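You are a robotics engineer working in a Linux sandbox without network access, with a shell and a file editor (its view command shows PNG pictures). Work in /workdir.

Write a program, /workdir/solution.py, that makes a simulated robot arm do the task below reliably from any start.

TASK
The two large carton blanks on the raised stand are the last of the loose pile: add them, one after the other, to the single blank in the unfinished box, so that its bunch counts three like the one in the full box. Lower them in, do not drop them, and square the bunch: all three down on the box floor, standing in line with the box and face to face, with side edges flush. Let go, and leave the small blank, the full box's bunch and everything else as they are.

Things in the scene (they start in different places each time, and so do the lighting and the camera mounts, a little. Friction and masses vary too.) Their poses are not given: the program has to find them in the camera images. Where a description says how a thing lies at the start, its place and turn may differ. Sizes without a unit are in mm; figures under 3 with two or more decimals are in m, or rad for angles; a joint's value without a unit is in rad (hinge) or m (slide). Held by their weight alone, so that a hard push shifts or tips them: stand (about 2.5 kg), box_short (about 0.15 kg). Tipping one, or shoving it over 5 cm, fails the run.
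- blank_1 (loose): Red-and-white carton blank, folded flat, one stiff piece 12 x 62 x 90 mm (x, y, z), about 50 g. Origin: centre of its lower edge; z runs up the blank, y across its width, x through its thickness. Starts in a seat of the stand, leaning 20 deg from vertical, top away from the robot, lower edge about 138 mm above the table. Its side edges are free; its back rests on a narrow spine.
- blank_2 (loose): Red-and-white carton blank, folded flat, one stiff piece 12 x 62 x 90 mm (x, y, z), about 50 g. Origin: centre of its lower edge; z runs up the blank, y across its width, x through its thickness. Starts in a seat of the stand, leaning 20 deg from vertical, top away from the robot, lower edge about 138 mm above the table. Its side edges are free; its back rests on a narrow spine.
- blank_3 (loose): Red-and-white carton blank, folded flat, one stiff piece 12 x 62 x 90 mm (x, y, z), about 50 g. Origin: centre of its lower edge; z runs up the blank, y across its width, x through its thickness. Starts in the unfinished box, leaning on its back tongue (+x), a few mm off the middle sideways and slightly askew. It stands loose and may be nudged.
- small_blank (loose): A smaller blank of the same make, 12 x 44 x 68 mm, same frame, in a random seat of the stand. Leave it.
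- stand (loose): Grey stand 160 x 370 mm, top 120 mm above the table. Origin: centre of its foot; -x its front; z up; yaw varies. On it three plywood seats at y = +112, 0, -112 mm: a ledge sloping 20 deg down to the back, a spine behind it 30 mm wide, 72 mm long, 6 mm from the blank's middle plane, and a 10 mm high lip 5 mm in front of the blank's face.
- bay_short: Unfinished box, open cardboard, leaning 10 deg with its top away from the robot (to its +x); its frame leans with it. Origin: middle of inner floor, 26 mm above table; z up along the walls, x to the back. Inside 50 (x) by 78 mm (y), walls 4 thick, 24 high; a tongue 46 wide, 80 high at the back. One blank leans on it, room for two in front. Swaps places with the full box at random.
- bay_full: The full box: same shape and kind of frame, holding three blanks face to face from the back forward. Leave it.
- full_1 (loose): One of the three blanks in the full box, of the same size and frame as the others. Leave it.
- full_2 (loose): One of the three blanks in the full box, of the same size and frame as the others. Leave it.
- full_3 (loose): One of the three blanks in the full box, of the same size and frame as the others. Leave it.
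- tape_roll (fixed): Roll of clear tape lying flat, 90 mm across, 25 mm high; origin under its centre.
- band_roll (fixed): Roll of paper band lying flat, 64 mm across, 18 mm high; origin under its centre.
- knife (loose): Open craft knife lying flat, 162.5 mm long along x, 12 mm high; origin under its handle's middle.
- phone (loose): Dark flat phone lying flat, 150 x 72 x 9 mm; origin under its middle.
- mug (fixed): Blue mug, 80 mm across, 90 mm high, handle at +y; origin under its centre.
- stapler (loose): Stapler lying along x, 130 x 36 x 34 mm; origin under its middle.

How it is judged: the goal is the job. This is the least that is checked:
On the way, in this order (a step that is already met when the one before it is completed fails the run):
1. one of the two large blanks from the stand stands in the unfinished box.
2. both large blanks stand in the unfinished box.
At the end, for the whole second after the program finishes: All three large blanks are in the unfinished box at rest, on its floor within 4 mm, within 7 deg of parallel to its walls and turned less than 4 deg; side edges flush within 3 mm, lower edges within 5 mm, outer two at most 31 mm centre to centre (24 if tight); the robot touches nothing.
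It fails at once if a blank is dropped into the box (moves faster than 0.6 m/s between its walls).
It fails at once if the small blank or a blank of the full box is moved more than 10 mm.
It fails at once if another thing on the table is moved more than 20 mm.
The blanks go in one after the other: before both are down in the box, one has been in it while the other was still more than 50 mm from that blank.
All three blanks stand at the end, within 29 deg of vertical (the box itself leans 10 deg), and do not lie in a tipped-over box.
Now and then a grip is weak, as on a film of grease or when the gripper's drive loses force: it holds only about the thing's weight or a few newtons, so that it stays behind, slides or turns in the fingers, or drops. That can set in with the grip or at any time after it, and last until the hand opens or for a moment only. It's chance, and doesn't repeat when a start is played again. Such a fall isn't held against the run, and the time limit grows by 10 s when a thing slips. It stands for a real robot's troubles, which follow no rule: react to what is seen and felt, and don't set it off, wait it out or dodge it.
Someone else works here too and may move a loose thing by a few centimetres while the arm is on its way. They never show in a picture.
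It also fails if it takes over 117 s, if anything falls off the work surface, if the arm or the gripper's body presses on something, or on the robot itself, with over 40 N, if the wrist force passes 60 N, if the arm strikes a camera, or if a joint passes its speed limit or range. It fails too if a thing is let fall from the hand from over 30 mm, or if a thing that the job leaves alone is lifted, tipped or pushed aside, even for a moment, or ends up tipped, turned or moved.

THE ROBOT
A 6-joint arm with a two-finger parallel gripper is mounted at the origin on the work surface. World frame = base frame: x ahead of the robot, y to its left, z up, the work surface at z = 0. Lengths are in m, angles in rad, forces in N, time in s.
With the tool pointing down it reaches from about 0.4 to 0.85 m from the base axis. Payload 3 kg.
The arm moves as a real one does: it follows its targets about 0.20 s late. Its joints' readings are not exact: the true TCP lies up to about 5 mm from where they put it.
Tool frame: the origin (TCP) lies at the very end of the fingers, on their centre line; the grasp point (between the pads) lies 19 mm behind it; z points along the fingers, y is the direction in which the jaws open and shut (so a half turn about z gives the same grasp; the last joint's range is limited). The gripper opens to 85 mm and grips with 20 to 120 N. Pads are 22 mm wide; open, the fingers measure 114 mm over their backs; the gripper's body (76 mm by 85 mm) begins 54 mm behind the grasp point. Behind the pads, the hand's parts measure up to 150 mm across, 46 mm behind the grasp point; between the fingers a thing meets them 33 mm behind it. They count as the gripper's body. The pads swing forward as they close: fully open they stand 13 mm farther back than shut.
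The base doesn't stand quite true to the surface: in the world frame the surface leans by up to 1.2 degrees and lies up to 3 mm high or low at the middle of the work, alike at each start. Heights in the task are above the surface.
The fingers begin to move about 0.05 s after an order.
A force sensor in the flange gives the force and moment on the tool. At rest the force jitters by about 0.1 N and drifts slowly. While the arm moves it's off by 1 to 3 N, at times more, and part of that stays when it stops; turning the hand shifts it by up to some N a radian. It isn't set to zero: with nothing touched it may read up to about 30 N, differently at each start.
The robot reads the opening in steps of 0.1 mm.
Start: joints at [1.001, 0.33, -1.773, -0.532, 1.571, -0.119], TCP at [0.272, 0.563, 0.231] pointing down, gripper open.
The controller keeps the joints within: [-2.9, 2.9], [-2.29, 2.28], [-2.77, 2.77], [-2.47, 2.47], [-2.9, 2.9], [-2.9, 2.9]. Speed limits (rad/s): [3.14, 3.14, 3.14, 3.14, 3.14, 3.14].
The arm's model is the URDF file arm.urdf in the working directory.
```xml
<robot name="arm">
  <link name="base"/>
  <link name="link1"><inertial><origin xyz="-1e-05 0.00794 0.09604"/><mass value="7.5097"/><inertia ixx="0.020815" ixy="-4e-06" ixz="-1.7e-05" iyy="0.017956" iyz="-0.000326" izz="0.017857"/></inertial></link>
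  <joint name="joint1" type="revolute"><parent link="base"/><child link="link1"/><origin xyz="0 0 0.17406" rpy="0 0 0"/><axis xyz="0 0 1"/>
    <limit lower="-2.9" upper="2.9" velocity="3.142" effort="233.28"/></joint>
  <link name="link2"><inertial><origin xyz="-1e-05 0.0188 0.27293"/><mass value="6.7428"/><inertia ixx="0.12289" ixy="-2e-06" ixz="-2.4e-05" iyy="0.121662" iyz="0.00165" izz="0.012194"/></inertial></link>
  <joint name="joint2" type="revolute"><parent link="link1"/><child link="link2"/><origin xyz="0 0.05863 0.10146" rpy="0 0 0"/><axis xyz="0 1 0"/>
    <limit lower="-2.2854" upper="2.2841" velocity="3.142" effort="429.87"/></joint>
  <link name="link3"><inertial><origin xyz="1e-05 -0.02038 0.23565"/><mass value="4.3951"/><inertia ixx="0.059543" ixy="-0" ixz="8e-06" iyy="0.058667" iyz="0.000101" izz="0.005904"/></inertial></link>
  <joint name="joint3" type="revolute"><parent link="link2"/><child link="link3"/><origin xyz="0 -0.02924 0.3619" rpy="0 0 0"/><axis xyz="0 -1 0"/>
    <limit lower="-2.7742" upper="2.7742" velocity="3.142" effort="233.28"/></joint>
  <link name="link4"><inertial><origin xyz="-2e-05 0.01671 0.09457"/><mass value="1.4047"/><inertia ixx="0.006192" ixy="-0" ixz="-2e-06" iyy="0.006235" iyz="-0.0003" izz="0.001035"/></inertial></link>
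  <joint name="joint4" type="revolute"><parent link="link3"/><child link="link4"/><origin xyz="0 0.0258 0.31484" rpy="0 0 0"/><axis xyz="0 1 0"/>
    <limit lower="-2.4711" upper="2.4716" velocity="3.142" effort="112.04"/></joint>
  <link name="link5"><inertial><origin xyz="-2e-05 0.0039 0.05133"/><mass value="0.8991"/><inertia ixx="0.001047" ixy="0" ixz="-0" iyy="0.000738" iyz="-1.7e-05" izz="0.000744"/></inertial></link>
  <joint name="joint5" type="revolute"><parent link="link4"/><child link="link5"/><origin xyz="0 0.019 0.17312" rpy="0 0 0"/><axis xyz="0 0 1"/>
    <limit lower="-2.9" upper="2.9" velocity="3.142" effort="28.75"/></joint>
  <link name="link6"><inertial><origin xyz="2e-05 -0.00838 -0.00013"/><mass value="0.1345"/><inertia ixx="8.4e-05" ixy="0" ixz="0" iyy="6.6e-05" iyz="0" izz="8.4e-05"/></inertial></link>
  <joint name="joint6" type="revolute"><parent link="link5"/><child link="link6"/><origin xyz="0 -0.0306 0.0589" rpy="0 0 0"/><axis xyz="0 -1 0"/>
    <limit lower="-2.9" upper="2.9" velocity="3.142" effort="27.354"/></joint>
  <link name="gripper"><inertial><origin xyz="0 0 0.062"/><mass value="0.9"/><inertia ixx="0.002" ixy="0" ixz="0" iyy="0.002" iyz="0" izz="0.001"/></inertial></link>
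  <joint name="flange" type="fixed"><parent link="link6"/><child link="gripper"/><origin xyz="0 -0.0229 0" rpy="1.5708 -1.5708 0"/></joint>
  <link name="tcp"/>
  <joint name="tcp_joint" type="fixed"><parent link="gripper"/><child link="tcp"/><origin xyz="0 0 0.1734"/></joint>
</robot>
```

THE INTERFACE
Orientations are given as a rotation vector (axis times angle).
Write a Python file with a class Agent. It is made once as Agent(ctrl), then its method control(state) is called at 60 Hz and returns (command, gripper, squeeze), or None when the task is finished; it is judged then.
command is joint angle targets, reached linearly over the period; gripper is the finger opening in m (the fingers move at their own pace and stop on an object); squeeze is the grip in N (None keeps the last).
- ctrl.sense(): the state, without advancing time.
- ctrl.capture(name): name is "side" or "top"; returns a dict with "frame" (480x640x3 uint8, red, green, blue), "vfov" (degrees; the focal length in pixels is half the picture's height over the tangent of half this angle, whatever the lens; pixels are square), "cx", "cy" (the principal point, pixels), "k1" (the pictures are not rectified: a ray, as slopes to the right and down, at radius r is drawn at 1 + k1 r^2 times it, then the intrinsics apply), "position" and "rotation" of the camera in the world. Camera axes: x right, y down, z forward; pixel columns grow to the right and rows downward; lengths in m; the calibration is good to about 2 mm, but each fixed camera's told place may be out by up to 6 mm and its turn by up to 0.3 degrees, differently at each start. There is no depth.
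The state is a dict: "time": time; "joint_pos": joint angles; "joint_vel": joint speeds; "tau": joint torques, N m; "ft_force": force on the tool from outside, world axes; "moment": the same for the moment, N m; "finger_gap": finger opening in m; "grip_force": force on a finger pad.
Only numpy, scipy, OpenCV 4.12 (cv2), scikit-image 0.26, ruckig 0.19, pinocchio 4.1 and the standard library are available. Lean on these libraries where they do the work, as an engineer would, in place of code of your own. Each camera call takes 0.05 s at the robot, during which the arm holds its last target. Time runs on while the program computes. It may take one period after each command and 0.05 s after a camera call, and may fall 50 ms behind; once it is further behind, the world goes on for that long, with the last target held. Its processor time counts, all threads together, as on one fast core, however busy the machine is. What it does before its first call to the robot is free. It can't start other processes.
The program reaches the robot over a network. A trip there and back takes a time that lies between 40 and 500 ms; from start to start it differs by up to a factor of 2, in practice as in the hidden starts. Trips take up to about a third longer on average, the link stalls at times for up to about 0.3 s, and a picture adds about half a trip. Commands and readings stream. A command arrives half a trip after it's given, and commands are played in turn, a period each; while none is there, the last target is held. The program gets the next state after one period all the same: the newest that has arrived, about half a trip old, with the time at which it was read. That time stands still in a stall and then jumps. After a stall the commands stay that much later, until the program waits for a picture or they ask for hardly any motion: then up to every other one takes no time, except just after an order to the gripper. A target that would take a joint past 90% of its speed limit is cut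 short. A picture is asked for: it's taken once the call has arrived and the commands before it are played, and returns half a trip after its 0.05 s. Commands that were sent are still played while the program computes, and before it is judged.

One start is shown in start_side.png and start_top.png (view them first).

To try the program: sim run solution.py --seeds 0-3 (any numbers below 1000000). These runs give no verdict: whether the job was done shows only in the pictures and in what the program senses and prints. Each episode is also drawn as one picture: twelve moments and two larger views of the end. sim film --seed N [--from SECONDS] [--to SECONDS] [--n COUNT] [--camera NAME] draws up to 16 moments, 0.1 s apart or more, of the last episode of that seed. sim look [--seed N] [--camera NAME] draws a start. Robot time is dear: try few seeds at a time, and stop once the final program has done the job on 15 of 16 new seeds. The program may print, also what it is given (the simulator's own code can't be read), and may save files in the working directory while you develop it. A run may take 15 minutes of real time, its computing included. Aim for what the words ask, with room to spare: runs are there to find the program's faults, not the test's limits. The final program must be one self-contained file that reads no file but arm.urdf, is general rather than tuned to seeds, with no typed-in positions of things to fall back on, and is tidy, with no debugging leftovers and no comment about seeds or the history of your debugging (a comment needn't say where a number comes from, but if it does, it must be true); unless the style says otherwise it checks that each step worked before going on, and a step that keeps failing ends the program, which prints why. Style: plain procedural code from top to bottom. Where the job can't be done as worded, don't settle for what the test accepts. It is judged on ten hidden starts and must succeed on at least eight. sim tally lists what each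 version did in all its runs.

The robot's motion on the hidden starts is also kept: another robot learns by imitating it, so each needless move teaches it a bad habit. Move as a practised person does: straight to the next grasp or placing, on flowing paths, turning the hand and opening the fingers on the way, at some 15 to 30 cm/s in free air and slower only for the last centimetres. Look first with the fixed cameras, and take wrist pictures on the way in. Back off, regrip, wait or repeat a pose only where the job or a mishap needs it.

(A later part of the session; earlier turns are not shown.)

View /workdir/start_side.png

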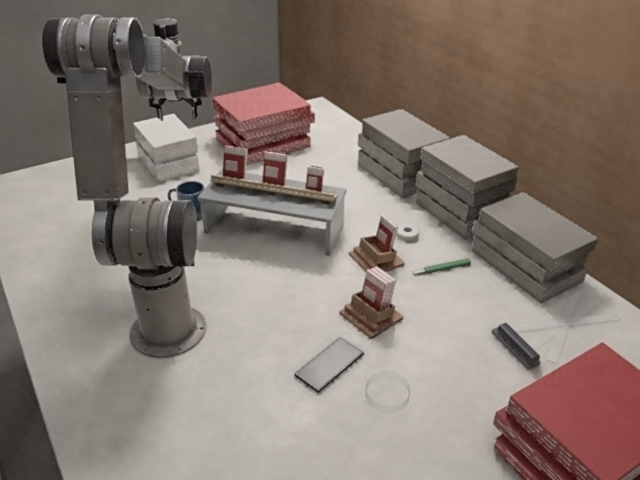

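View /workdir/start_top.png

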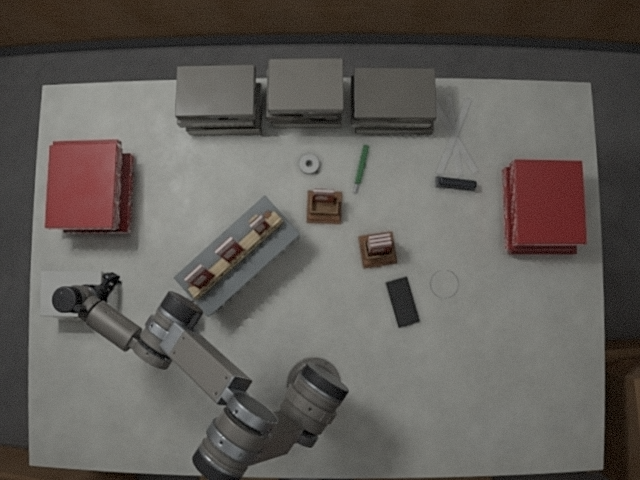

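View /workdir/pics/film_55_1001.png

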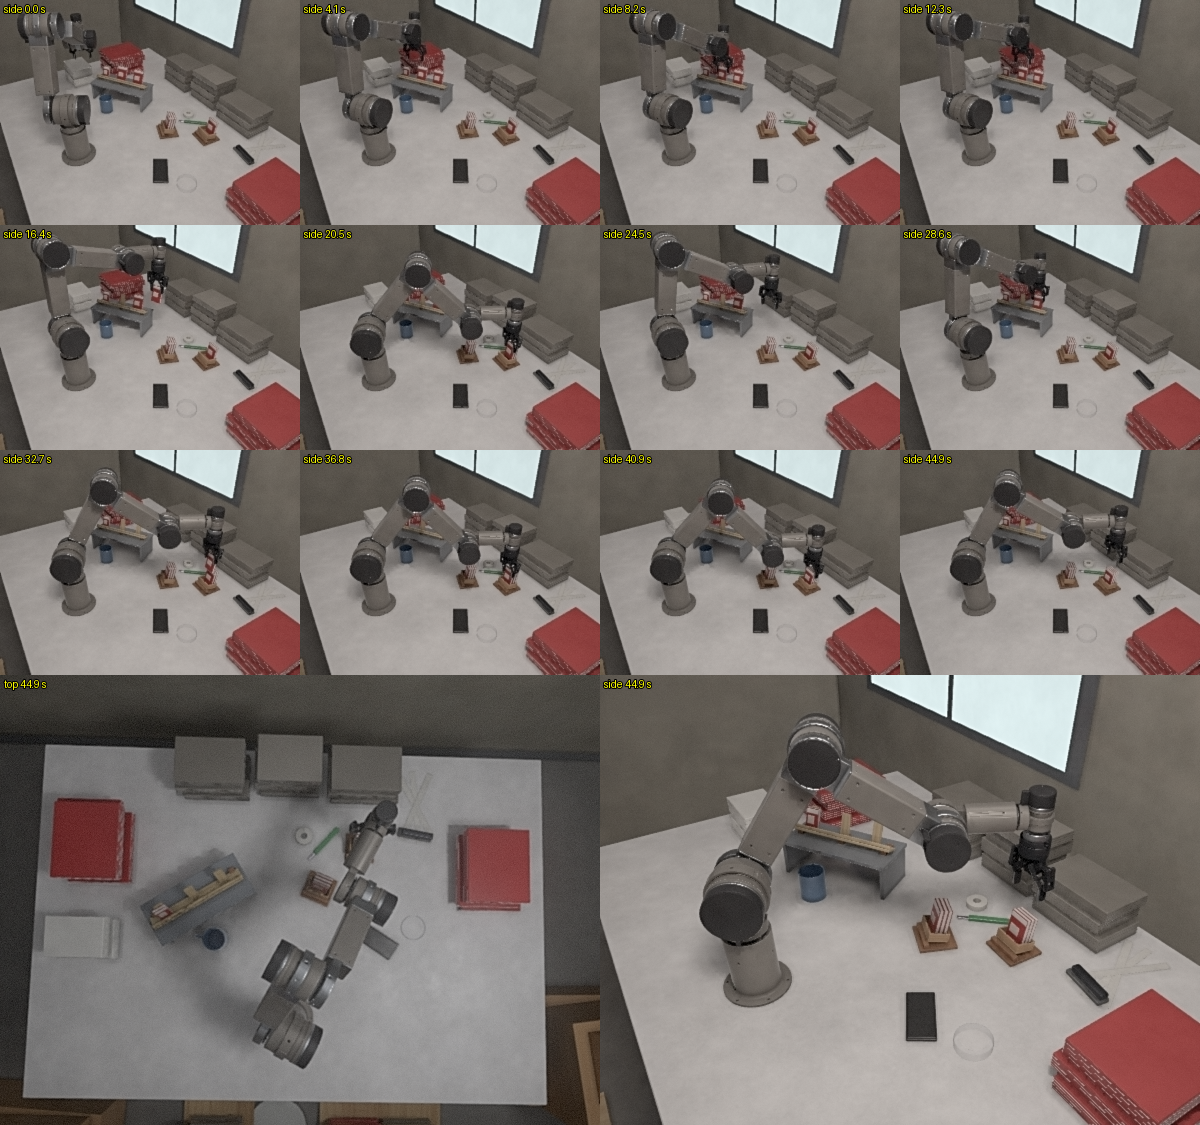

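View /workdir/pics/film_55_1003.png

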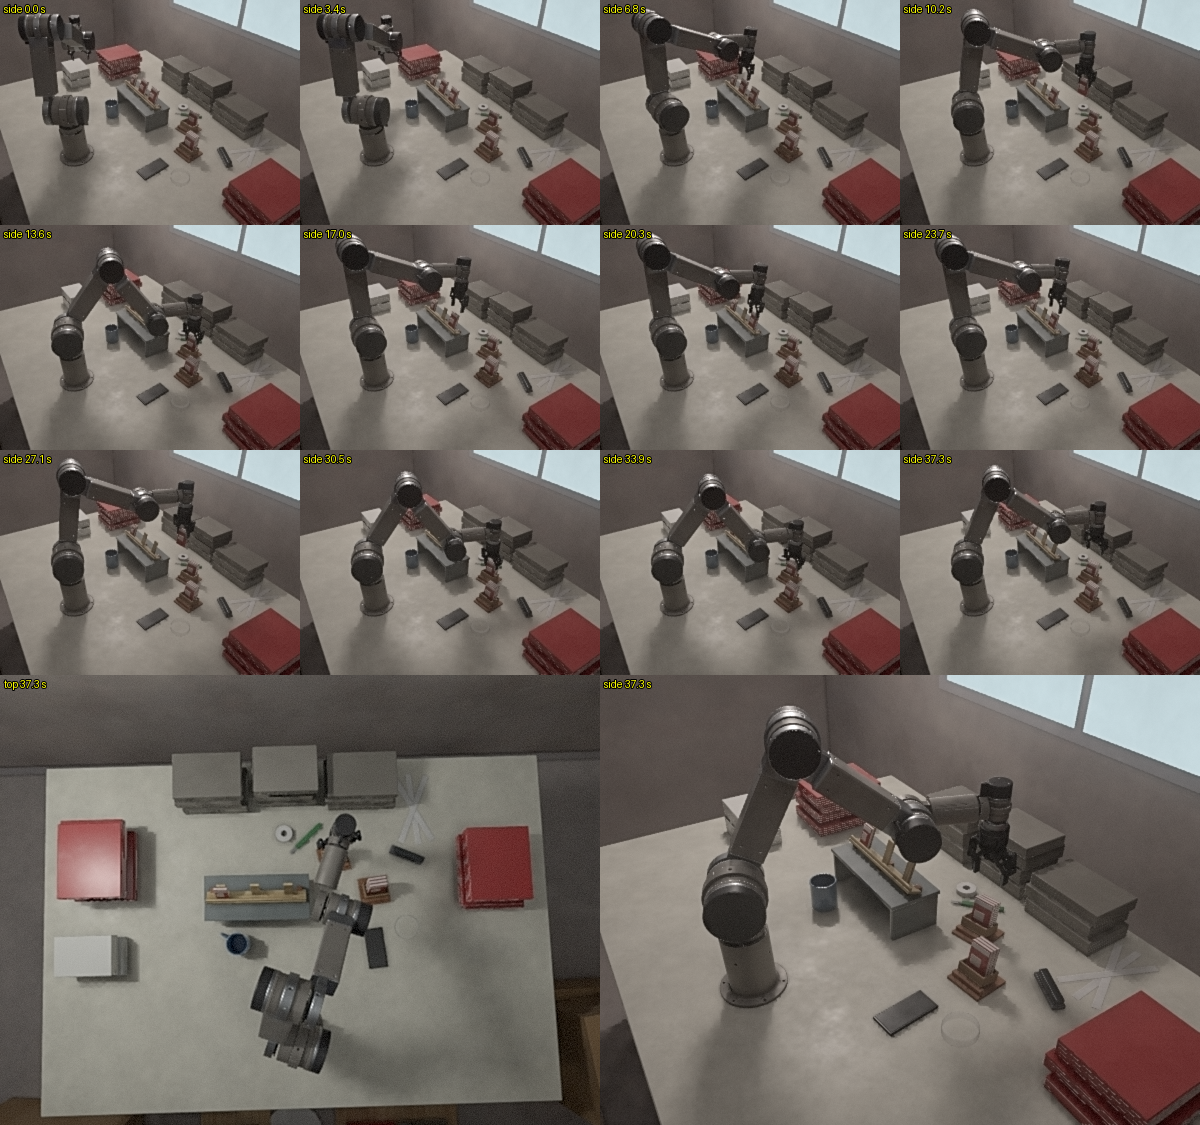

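```bash
cd /workdir; sim run solution.py --seeds 1004-1007
```

```text
seed 1004: ran (33.72 s, 3.48 s of it while the program computed)
  peaks (forces smoothed over 0.04 s; joint_speed as a share of its limit): {'wrist_N': 12.82, 'joint_speed': 0.21}
  printed:
    Bunch: 61.8 mm wide between the pads; in the picture 23.4 mm from the first blank to the last, lean 0.5 deg, turn 0.2 deg.
    Done.
seed 1005: ran (34.93 s, 4.16 s of it while the program computed)
  peaks (forces smoothed over 0.04 s; joint_speed as a share of its limit): {'wrist_N': 20.28, 'joint_speed': 0.28}
  printed:
    Bunch: 61.8 mm wide between the pads; in the picture 22.2 mm from the first blank to the last, lean 0.8 deg, turn 0.2 deg.
    Done.
seed 1006: ran (33.47 s, 4.1 s of it while the program computed)
  peaks (forces smoothed over 0.04 s; joint_speed as a share of its limit): {'wrist_N': 29.73, 'joint_speed': 0.36}
  printed:
    Bunch: 61.8 mm wide between the pads; in the picture 24.6 mm from the first blank to the last, lean 0.4 deg, turn 0.7 deg.
    Done.
seed 1007: ran (32.87 s, 3.5 s of it while the program computed)
  peaks (forces smoothed over 0.04 s; joint_speed as a share of its limit): {'wrist_N': 19.74, 'joint_speed': 0.23}
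  printed:
    Bunch: 61.8 mm wide between the pads; in the picture 23.4 mm from the first blank to the last, lean 0.7 deg, turn 0.1 deg.
    Done.
seed 1004 drawn, picture: /workdir/pics/film_59_1004.png
seed 1005 drawn, picture: /workdir/pics/film_59_1005.png
seed 1006 drawn, picture: /workdir/pics/film_59_1006.png
seed 1007 drawn, picture: /workdir/pics/film_59_1007.png
4 run
```

```bash
cd /workdir; sim run solution.py --seeds 1008-1011
```

```text
seed 1008: ran (37.42 s, 3.92 s of it while the program computed)
  peaks (forces smoothed over 0.04 s; joint_speed as a share of its limit): {'wrist_N': 19.27, 'joint_speed': 0.21}
  printed:
    Bunch: 61.8 mm wide between the pads; in the picture 22.9 mm from the first blank to the last, lean 0.9 deg, turn 0.2 deg.
    Done.
seed 1009: ran (39.07 s, 4.29 s of it while the program computed)
  peaks (forces smoothed over 0.04 s; joint_speed as a share of its limit): {'wrist_N': 21.26, 'joint_speed': 0.23}
  printed:
    Bunch: 61.8 mm wide between the pads; in the picture 23.2 mm from the first blank to the last, lean 0.6 deg, turn 0.3 deg.
    Done.
seed 1010: ran (36.08 s, 4.23 s of it while the program computed)
  peaks (forces smoothed over 0.04 s; joint_speed as a share of its limit): {'wrist_N': 15.06, 'joint_speed': 0.21}
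  printed:
    Bunch: 61.8 mm wide between the pads; in the picture 23.6 mm from the first blank to the last, lean 0.9 deg, turn 0.5 deg.
    Done.
seed 1011: ran (36.64 s, 4.65 s of it while the program computed)
  peaks (forces smoothed over 0.04 s; joint_speed as a share of its limit): {'wrist_N': 15.37, 'joint_speed': 0.23}
  printed:
    Bunch: 61.8 mm wide between the pads; in the picture 23.6 mm from the first blank to the last, lean 0.6 deg, turn 0.5 deg.
    Done.
seed 1008 drawn, picture: /workdir/pics/film_63_1008.png
seed 1009 drawn, picture: /workdir/pics/film_63_1009.png
seed 1010 drawn, picture: /workdir/pics/film_63_1010.png
seed 1011 drawn, picture: /workdir/pics/film_63_1011.png
4 run
```

```bash
cd /workdir; sim run solution.py --seeds 1012-1015
```

```text
seed 1012: ran (33.43 s, 3.78 s of it while the program computed)
  peaks (forces smoothed over 0.04 s; joint_speed as a share of its limit): {'wrist_N': 24.15, 'joint_speed': 0.33}
  printed:
    Bunch: 61.8 mm wide between the pads; in the picture 24.0 mm from the first blank to the last, lean 0.3 deg, turn 0.9 deg.
    Done.
seed 1013: ran (35.6 s, 4.04 s of it while the program computed)
  peaks (forces smoothed over 0.04 s; joint_speed as a share of its limit): {'wrist_N': 15.04, 'joint_speed': 0.24}
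  printed:
    Bunch: 61.8 mm wide between the pads; in the picture 22.0 mm from the first blank to the last, lean 1.6 deg, turn 0.3 deg.
    Done.
seed 1014: ran (33.82 s, 3.81 s of it while the program computed)
  peaks (forces smoothed over 0.04 s; joint_speed as a share of its limit): {'wrist_N': 10.72, 'joint_speed': 0.21}
  printed:
    Bunch: 61.8 mm wide between the pads; in the picture 20.9 mm from the first blank to the last, lean 1.0 deg, turn 0.4 deg.
    Done.
seed 1015: ran (34.2 s, 4.17 s of it while the program computed)
  peaks (forces smoothed over 0.04 s; joint_speed as a share of its limit): {'wrist_N': 18.16, 'joint_speed': 0.23}
  printed:
    Bunch: 61.8 mm wide between the pads; in the picture 23.0 mm from the first blank to the last, lean 0.3 deg, turn 0.1 deg.
    Done.
seed 1012 drawn, picture: /workdir/pics/film_67_1012.png
seed 1013 drawn, picture: /workdir/pics/film_67_1013.png
seed 1014 drawn, picture: /workdir/pics/film_67_1014.png
seed 1015 drawn, picture: /workdir/pics/film_67_1015.png
4 run
```

```bash
cd /workdir; python - <<'E'
import cv2,glob,numpy as np
for part,seeds in enumerate((range(1000,1008),range(1008,1016))):
    T=[]
    for s in seeds:
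        im=cv2.imread(glob.glob(f'pics/film_*_{s}.png')[0]); end=im[675:,600:]; st=cv2.resize(im[:225,:300],(600,450),interpolation=cv2.INTER_CUBIC)
        c=lambda a:cv2.resize(a[110:360,180:510],None,fx=1.45,fy=1.45,interpolation=cv2.INTER_CUBIC)
        t=np.clip(np.hstack([c(st),c(end)])*1.25,0,255).astype(np.uint8); cv2.putText(t,str(s),(5,20),0,.7,(0,255,255),2); T.append(t)
    cv2.imwrite(f'/tmp/e{part}.png',np.vstack([np.hstack(T[i:i+2]) for i in range(0,8,2)]))
E
sim tally | tail -25
```

View /tmp/e0.png

View /tmp/e1.png

```text
versions 1-6: 18 runs
version 7, try.py: 6 runs, on seeds 4-9; peak wrist force 22 N, highest fall 0 mm, largest shift of a thing to be left alone 0 mm
version 8, try.py: 6 runs, on seeds 0-5; peak wrist force 61 N, highest fall 205 mm, largest shift of a thing to be left alone 0 mm
version 9, try.py: 1 runs, on seeds 8; peak wrist force 44 N, highest fall 0 mm, largest shift of a thing to be left alone 0 mm
version 10, try.py: 4 runs, on seeds 10-13; peak wrist force 19 N, highest fall 0 mm, largest shift of a thing to be left alone 0 mm
version 11, try.py: 4 runs, on seeds 4,6,8-9; peak wrist force 17 N, highest fall 173 mm, largest shift of a thing to be left alone 11 mm
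version 12, try.py: 3 runs, on seeds 0,6,9; peak wrist force 43 N, highest fall 205 mm, largest shift of a thing to be left alone 0 mm
version 13, try.py: 2 runs, on seeds 0,9; peak wrist force 28 N, highest fall 170 mm, largest shift of a thing to be left alone 1 mm
version 14, try.py: 2 runs, on seeds 0,5; peak wrist force 32 N, highest fall 231 mm, largest shift of a thing to be left alone 0 mm
version 15, try.py: 3 runs, on seeds 0,5,8; peak wrist force 12 N, highest fall 162 mm, largest shift of a thing to be left alone 4 mm
version 16, try.py: 1 runs, on seeds 0; peak wrist force 29 N, highest fall 170 mm, largest shift of a thing to be left alone 0 mm
version 17, try.py: 1 runs, on seeds 0; peak wrist force 17 N, highest fall 160 mm, largest shift of a thing to be left alone 0 mm
version 18, solution.py as it stands: 16 runs, on seeds 1000-1015; peak wrist force 30 N, highest fall 0 mm, largest shift of a thing to be left alone 0 mm
```

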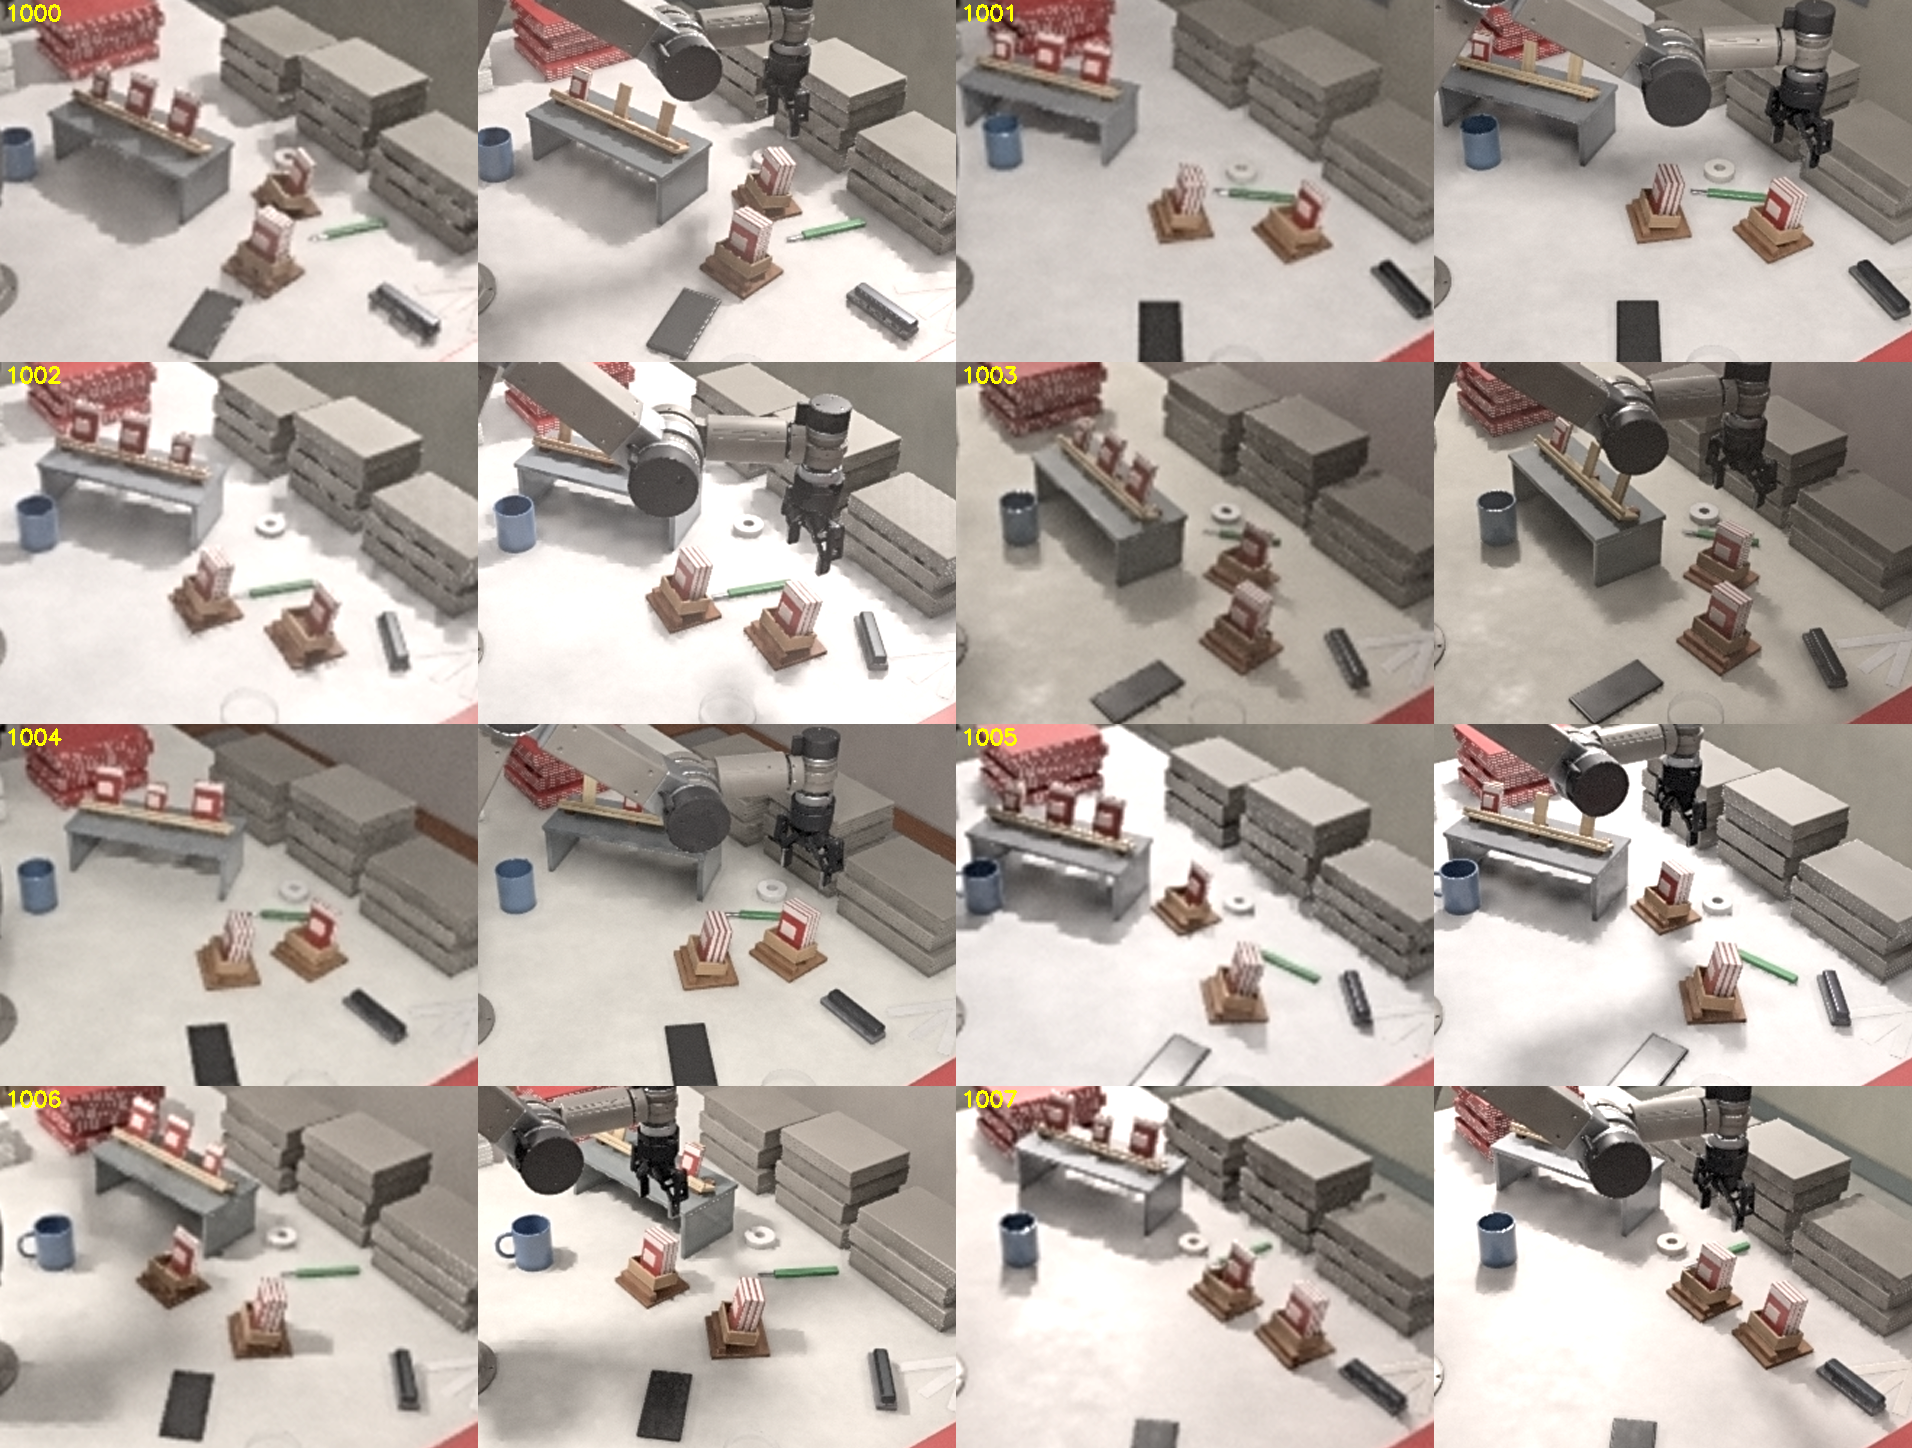

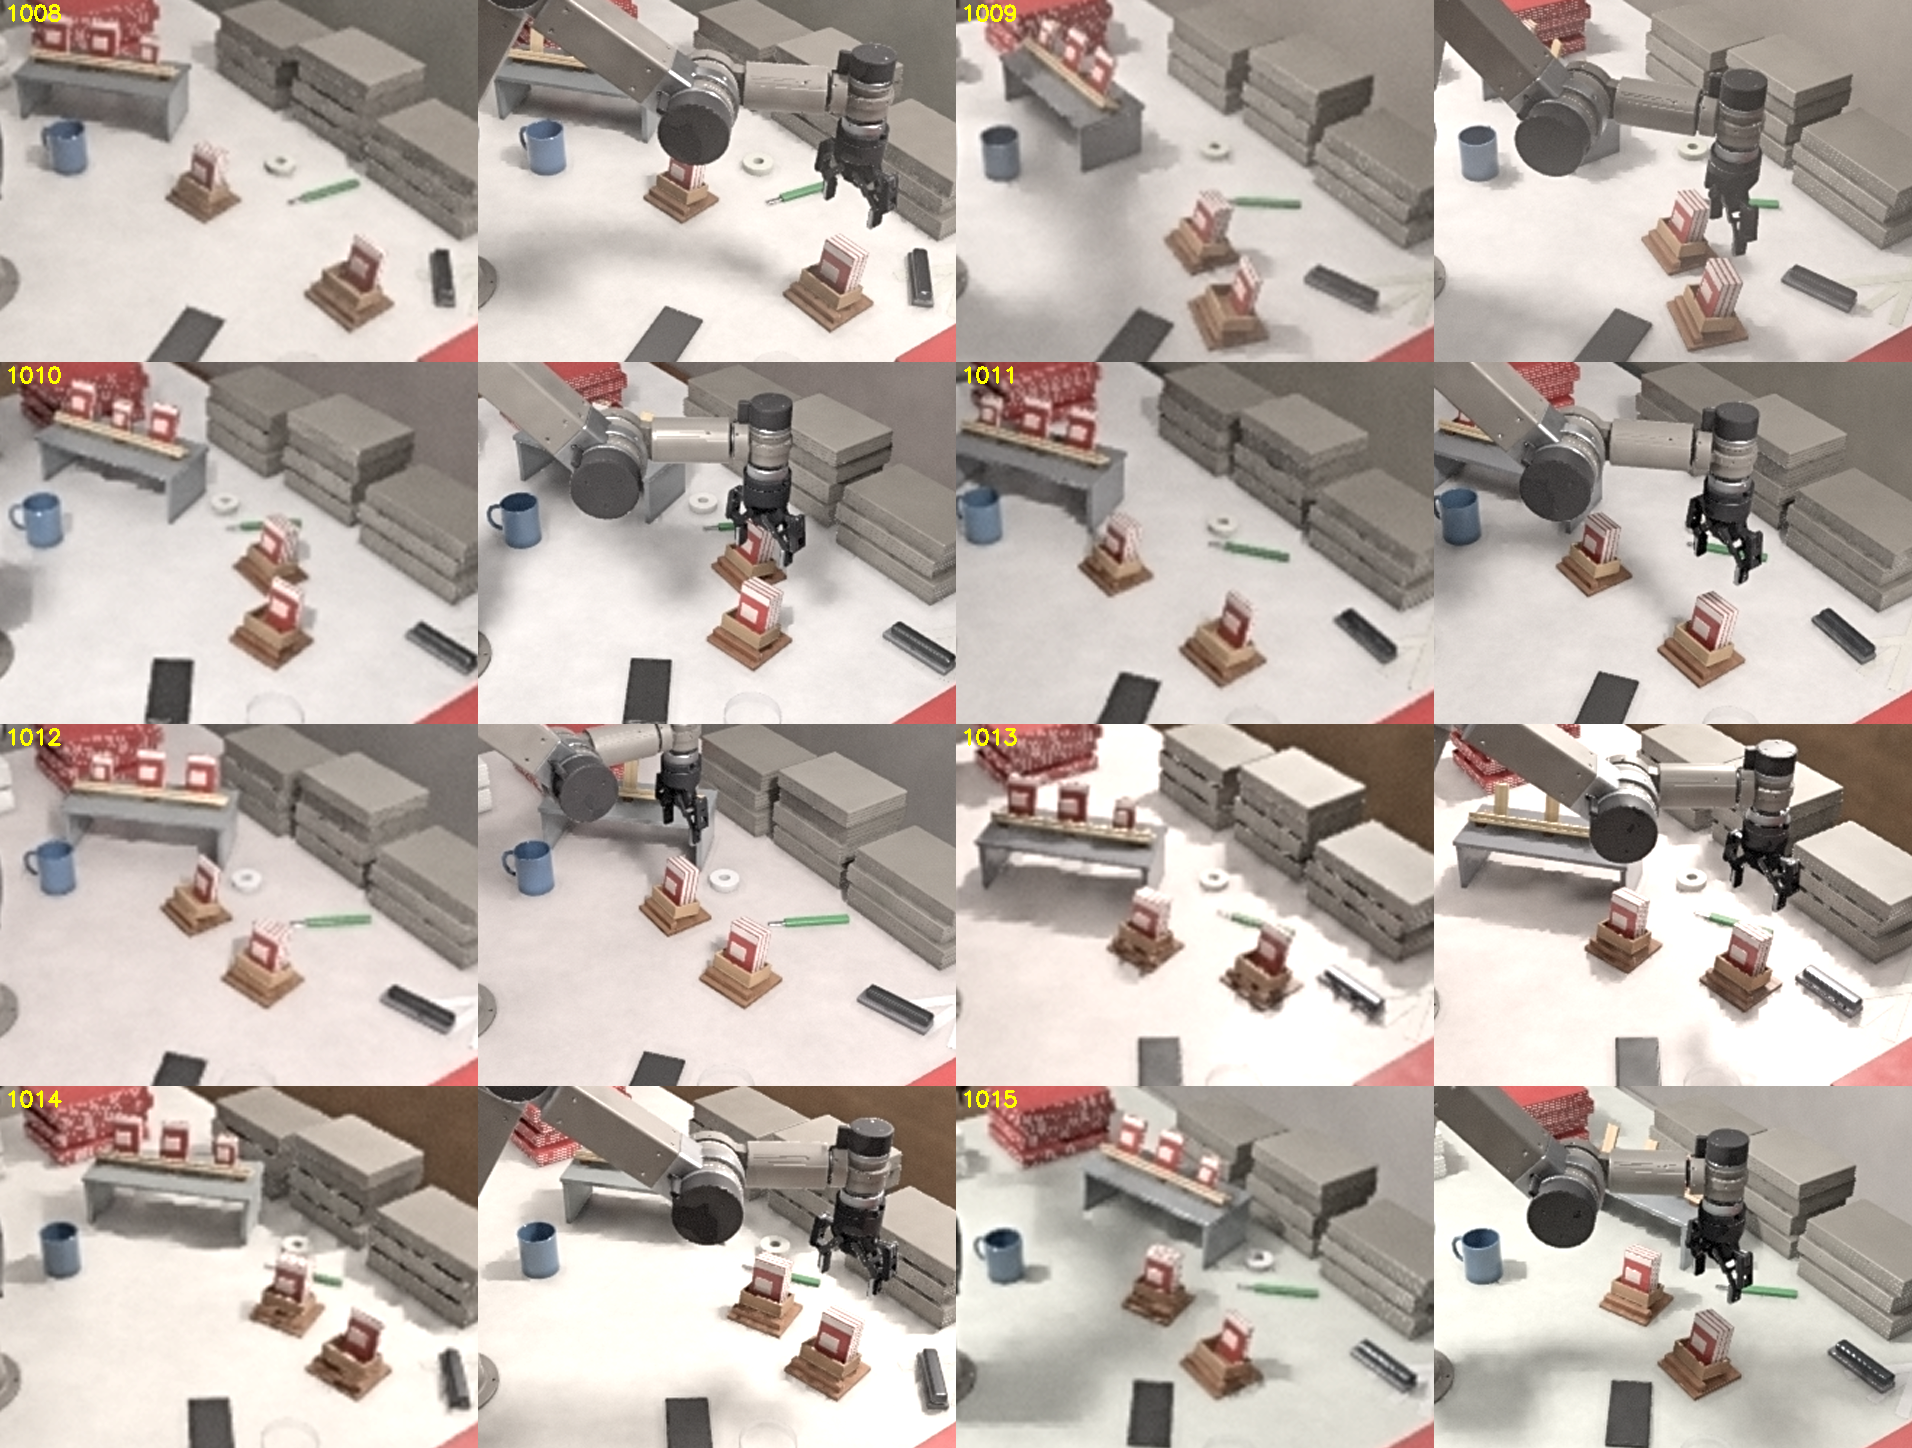

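```bash
cd /workdir; grep -n -i -E 'debug|seed|pickle|open\(|todo|import ' solution.py; grep -n '#' solution.py | grep -v -- '-----' | cut -c1-150; sim tally | tail -1
```

```text
12:from collections import deque
13:from copy import deepcopy
14:from itertools import islice, product
15:from types import SimpleNamespace
17:import cv2
18:import numpy as np
19:import pinocchio as pin
82:# A mesh is a list of flat convex faces (material, corners, outward normal); sizes are given in mm.
83:# The material None hides what is behind it, and its pixels are left out of every comparison.
86:SEAT = pose(z=138 * MM, pitch=20 * DEG)      # the middle seat, in the stand's frame
88:BAY = pose(z=26 * MM, pitch=10 * DEG)        # a box's leaning frame, seen from under its plinth
154:    mesh += block(None, (-62, 10), (-178, 178), (120, 120.3))     # where the ledge's shadow falls
196:# Every body has a pose in its parent's frame and six slots in the covariance. The body "joints" is
197:# the exception: its six values are the offsets of the joint readings, and the links are its children.
285:# Brightness is sharp but noisy, colour is blurred but clean: channels, blur in pixels, noise.
415:    ridge = 0.3 * (1.0003 * np.eye(len(alike)) - alike / alike.sum(axis=1))   # one material, similar colours
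461:SEEN, WELL_SEEN = 0.45, 0.7      # least correlations: for a thing where it is expected, and for a lost one
708:# The functions that take the robot are generators: each command they yield takes one control period.
710:FAST, BRISK, SLOW, CREEP = 0.28, 0.14, 0.05, 0.004     # m/s
711:JOINT_RATE = 1.2                                       # rad/s
712:OPEN, SHUT = 0.085, 0.045                              # m
713:SNUG = WIDE - 0.5 * MM         # grips as firmly as SHUT, but does not close over a blank that has fallen out
714:SQUEEZE, BUMP, TOUCH = 20.0, 12.0, 2.5                 # N
776:        # The sensor's offset wanders, so a load counts only as far as it has built up in the last moment.
793:            # The arm lags, so it only stops if it is sent back, a little beyond where it is.
842:ABOVE = pose(z=-50 * MM)       # from a grasp back to where the open fingers are well clear of the blank
843:ROW_TOP = 0.226                # height of the tops of the blanks on the stand
844:PAD_HALF_WIDTH, PAD_TIP, PAD_ROOT = 11 * MM, 5.6 * MM, 43 * MM     # the last two behind the TCP, on a blank
854:GRASP = grasp_at(10 * DEG, 50 * MM, 2.3 * MM)     # leaves the hand upright at the box
954:    # Until a blank has been placed, the top camera helps to tie the hand to the things.
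1020:            break       # down without a felt touch: the grip is too weak to push
1043:# Blocks (x, y and z ranges in mm) that the arm must keep out of.
1053:NARROW = 0.076                                           # an opening that needs less room
1054:HIGH = 0.3                                               # a height of the TCP at which a held blank clears everything
1055:WRIST_TURNS = (np.eye(4), pose(yaw=np.pi))               # both give the same grasp
1056:UP_FROM_HOME = np.array([0, -0.07, 0.1, 0.17, 0, 0])     # joint steps to where the arm hides nothing
version 18, solution.py as it stands: 16 runs, on seeds 1000-1015; peak wrist force 30 N, highest fall 0 mm, largest shift of a thing to be left alone 0 mm
```

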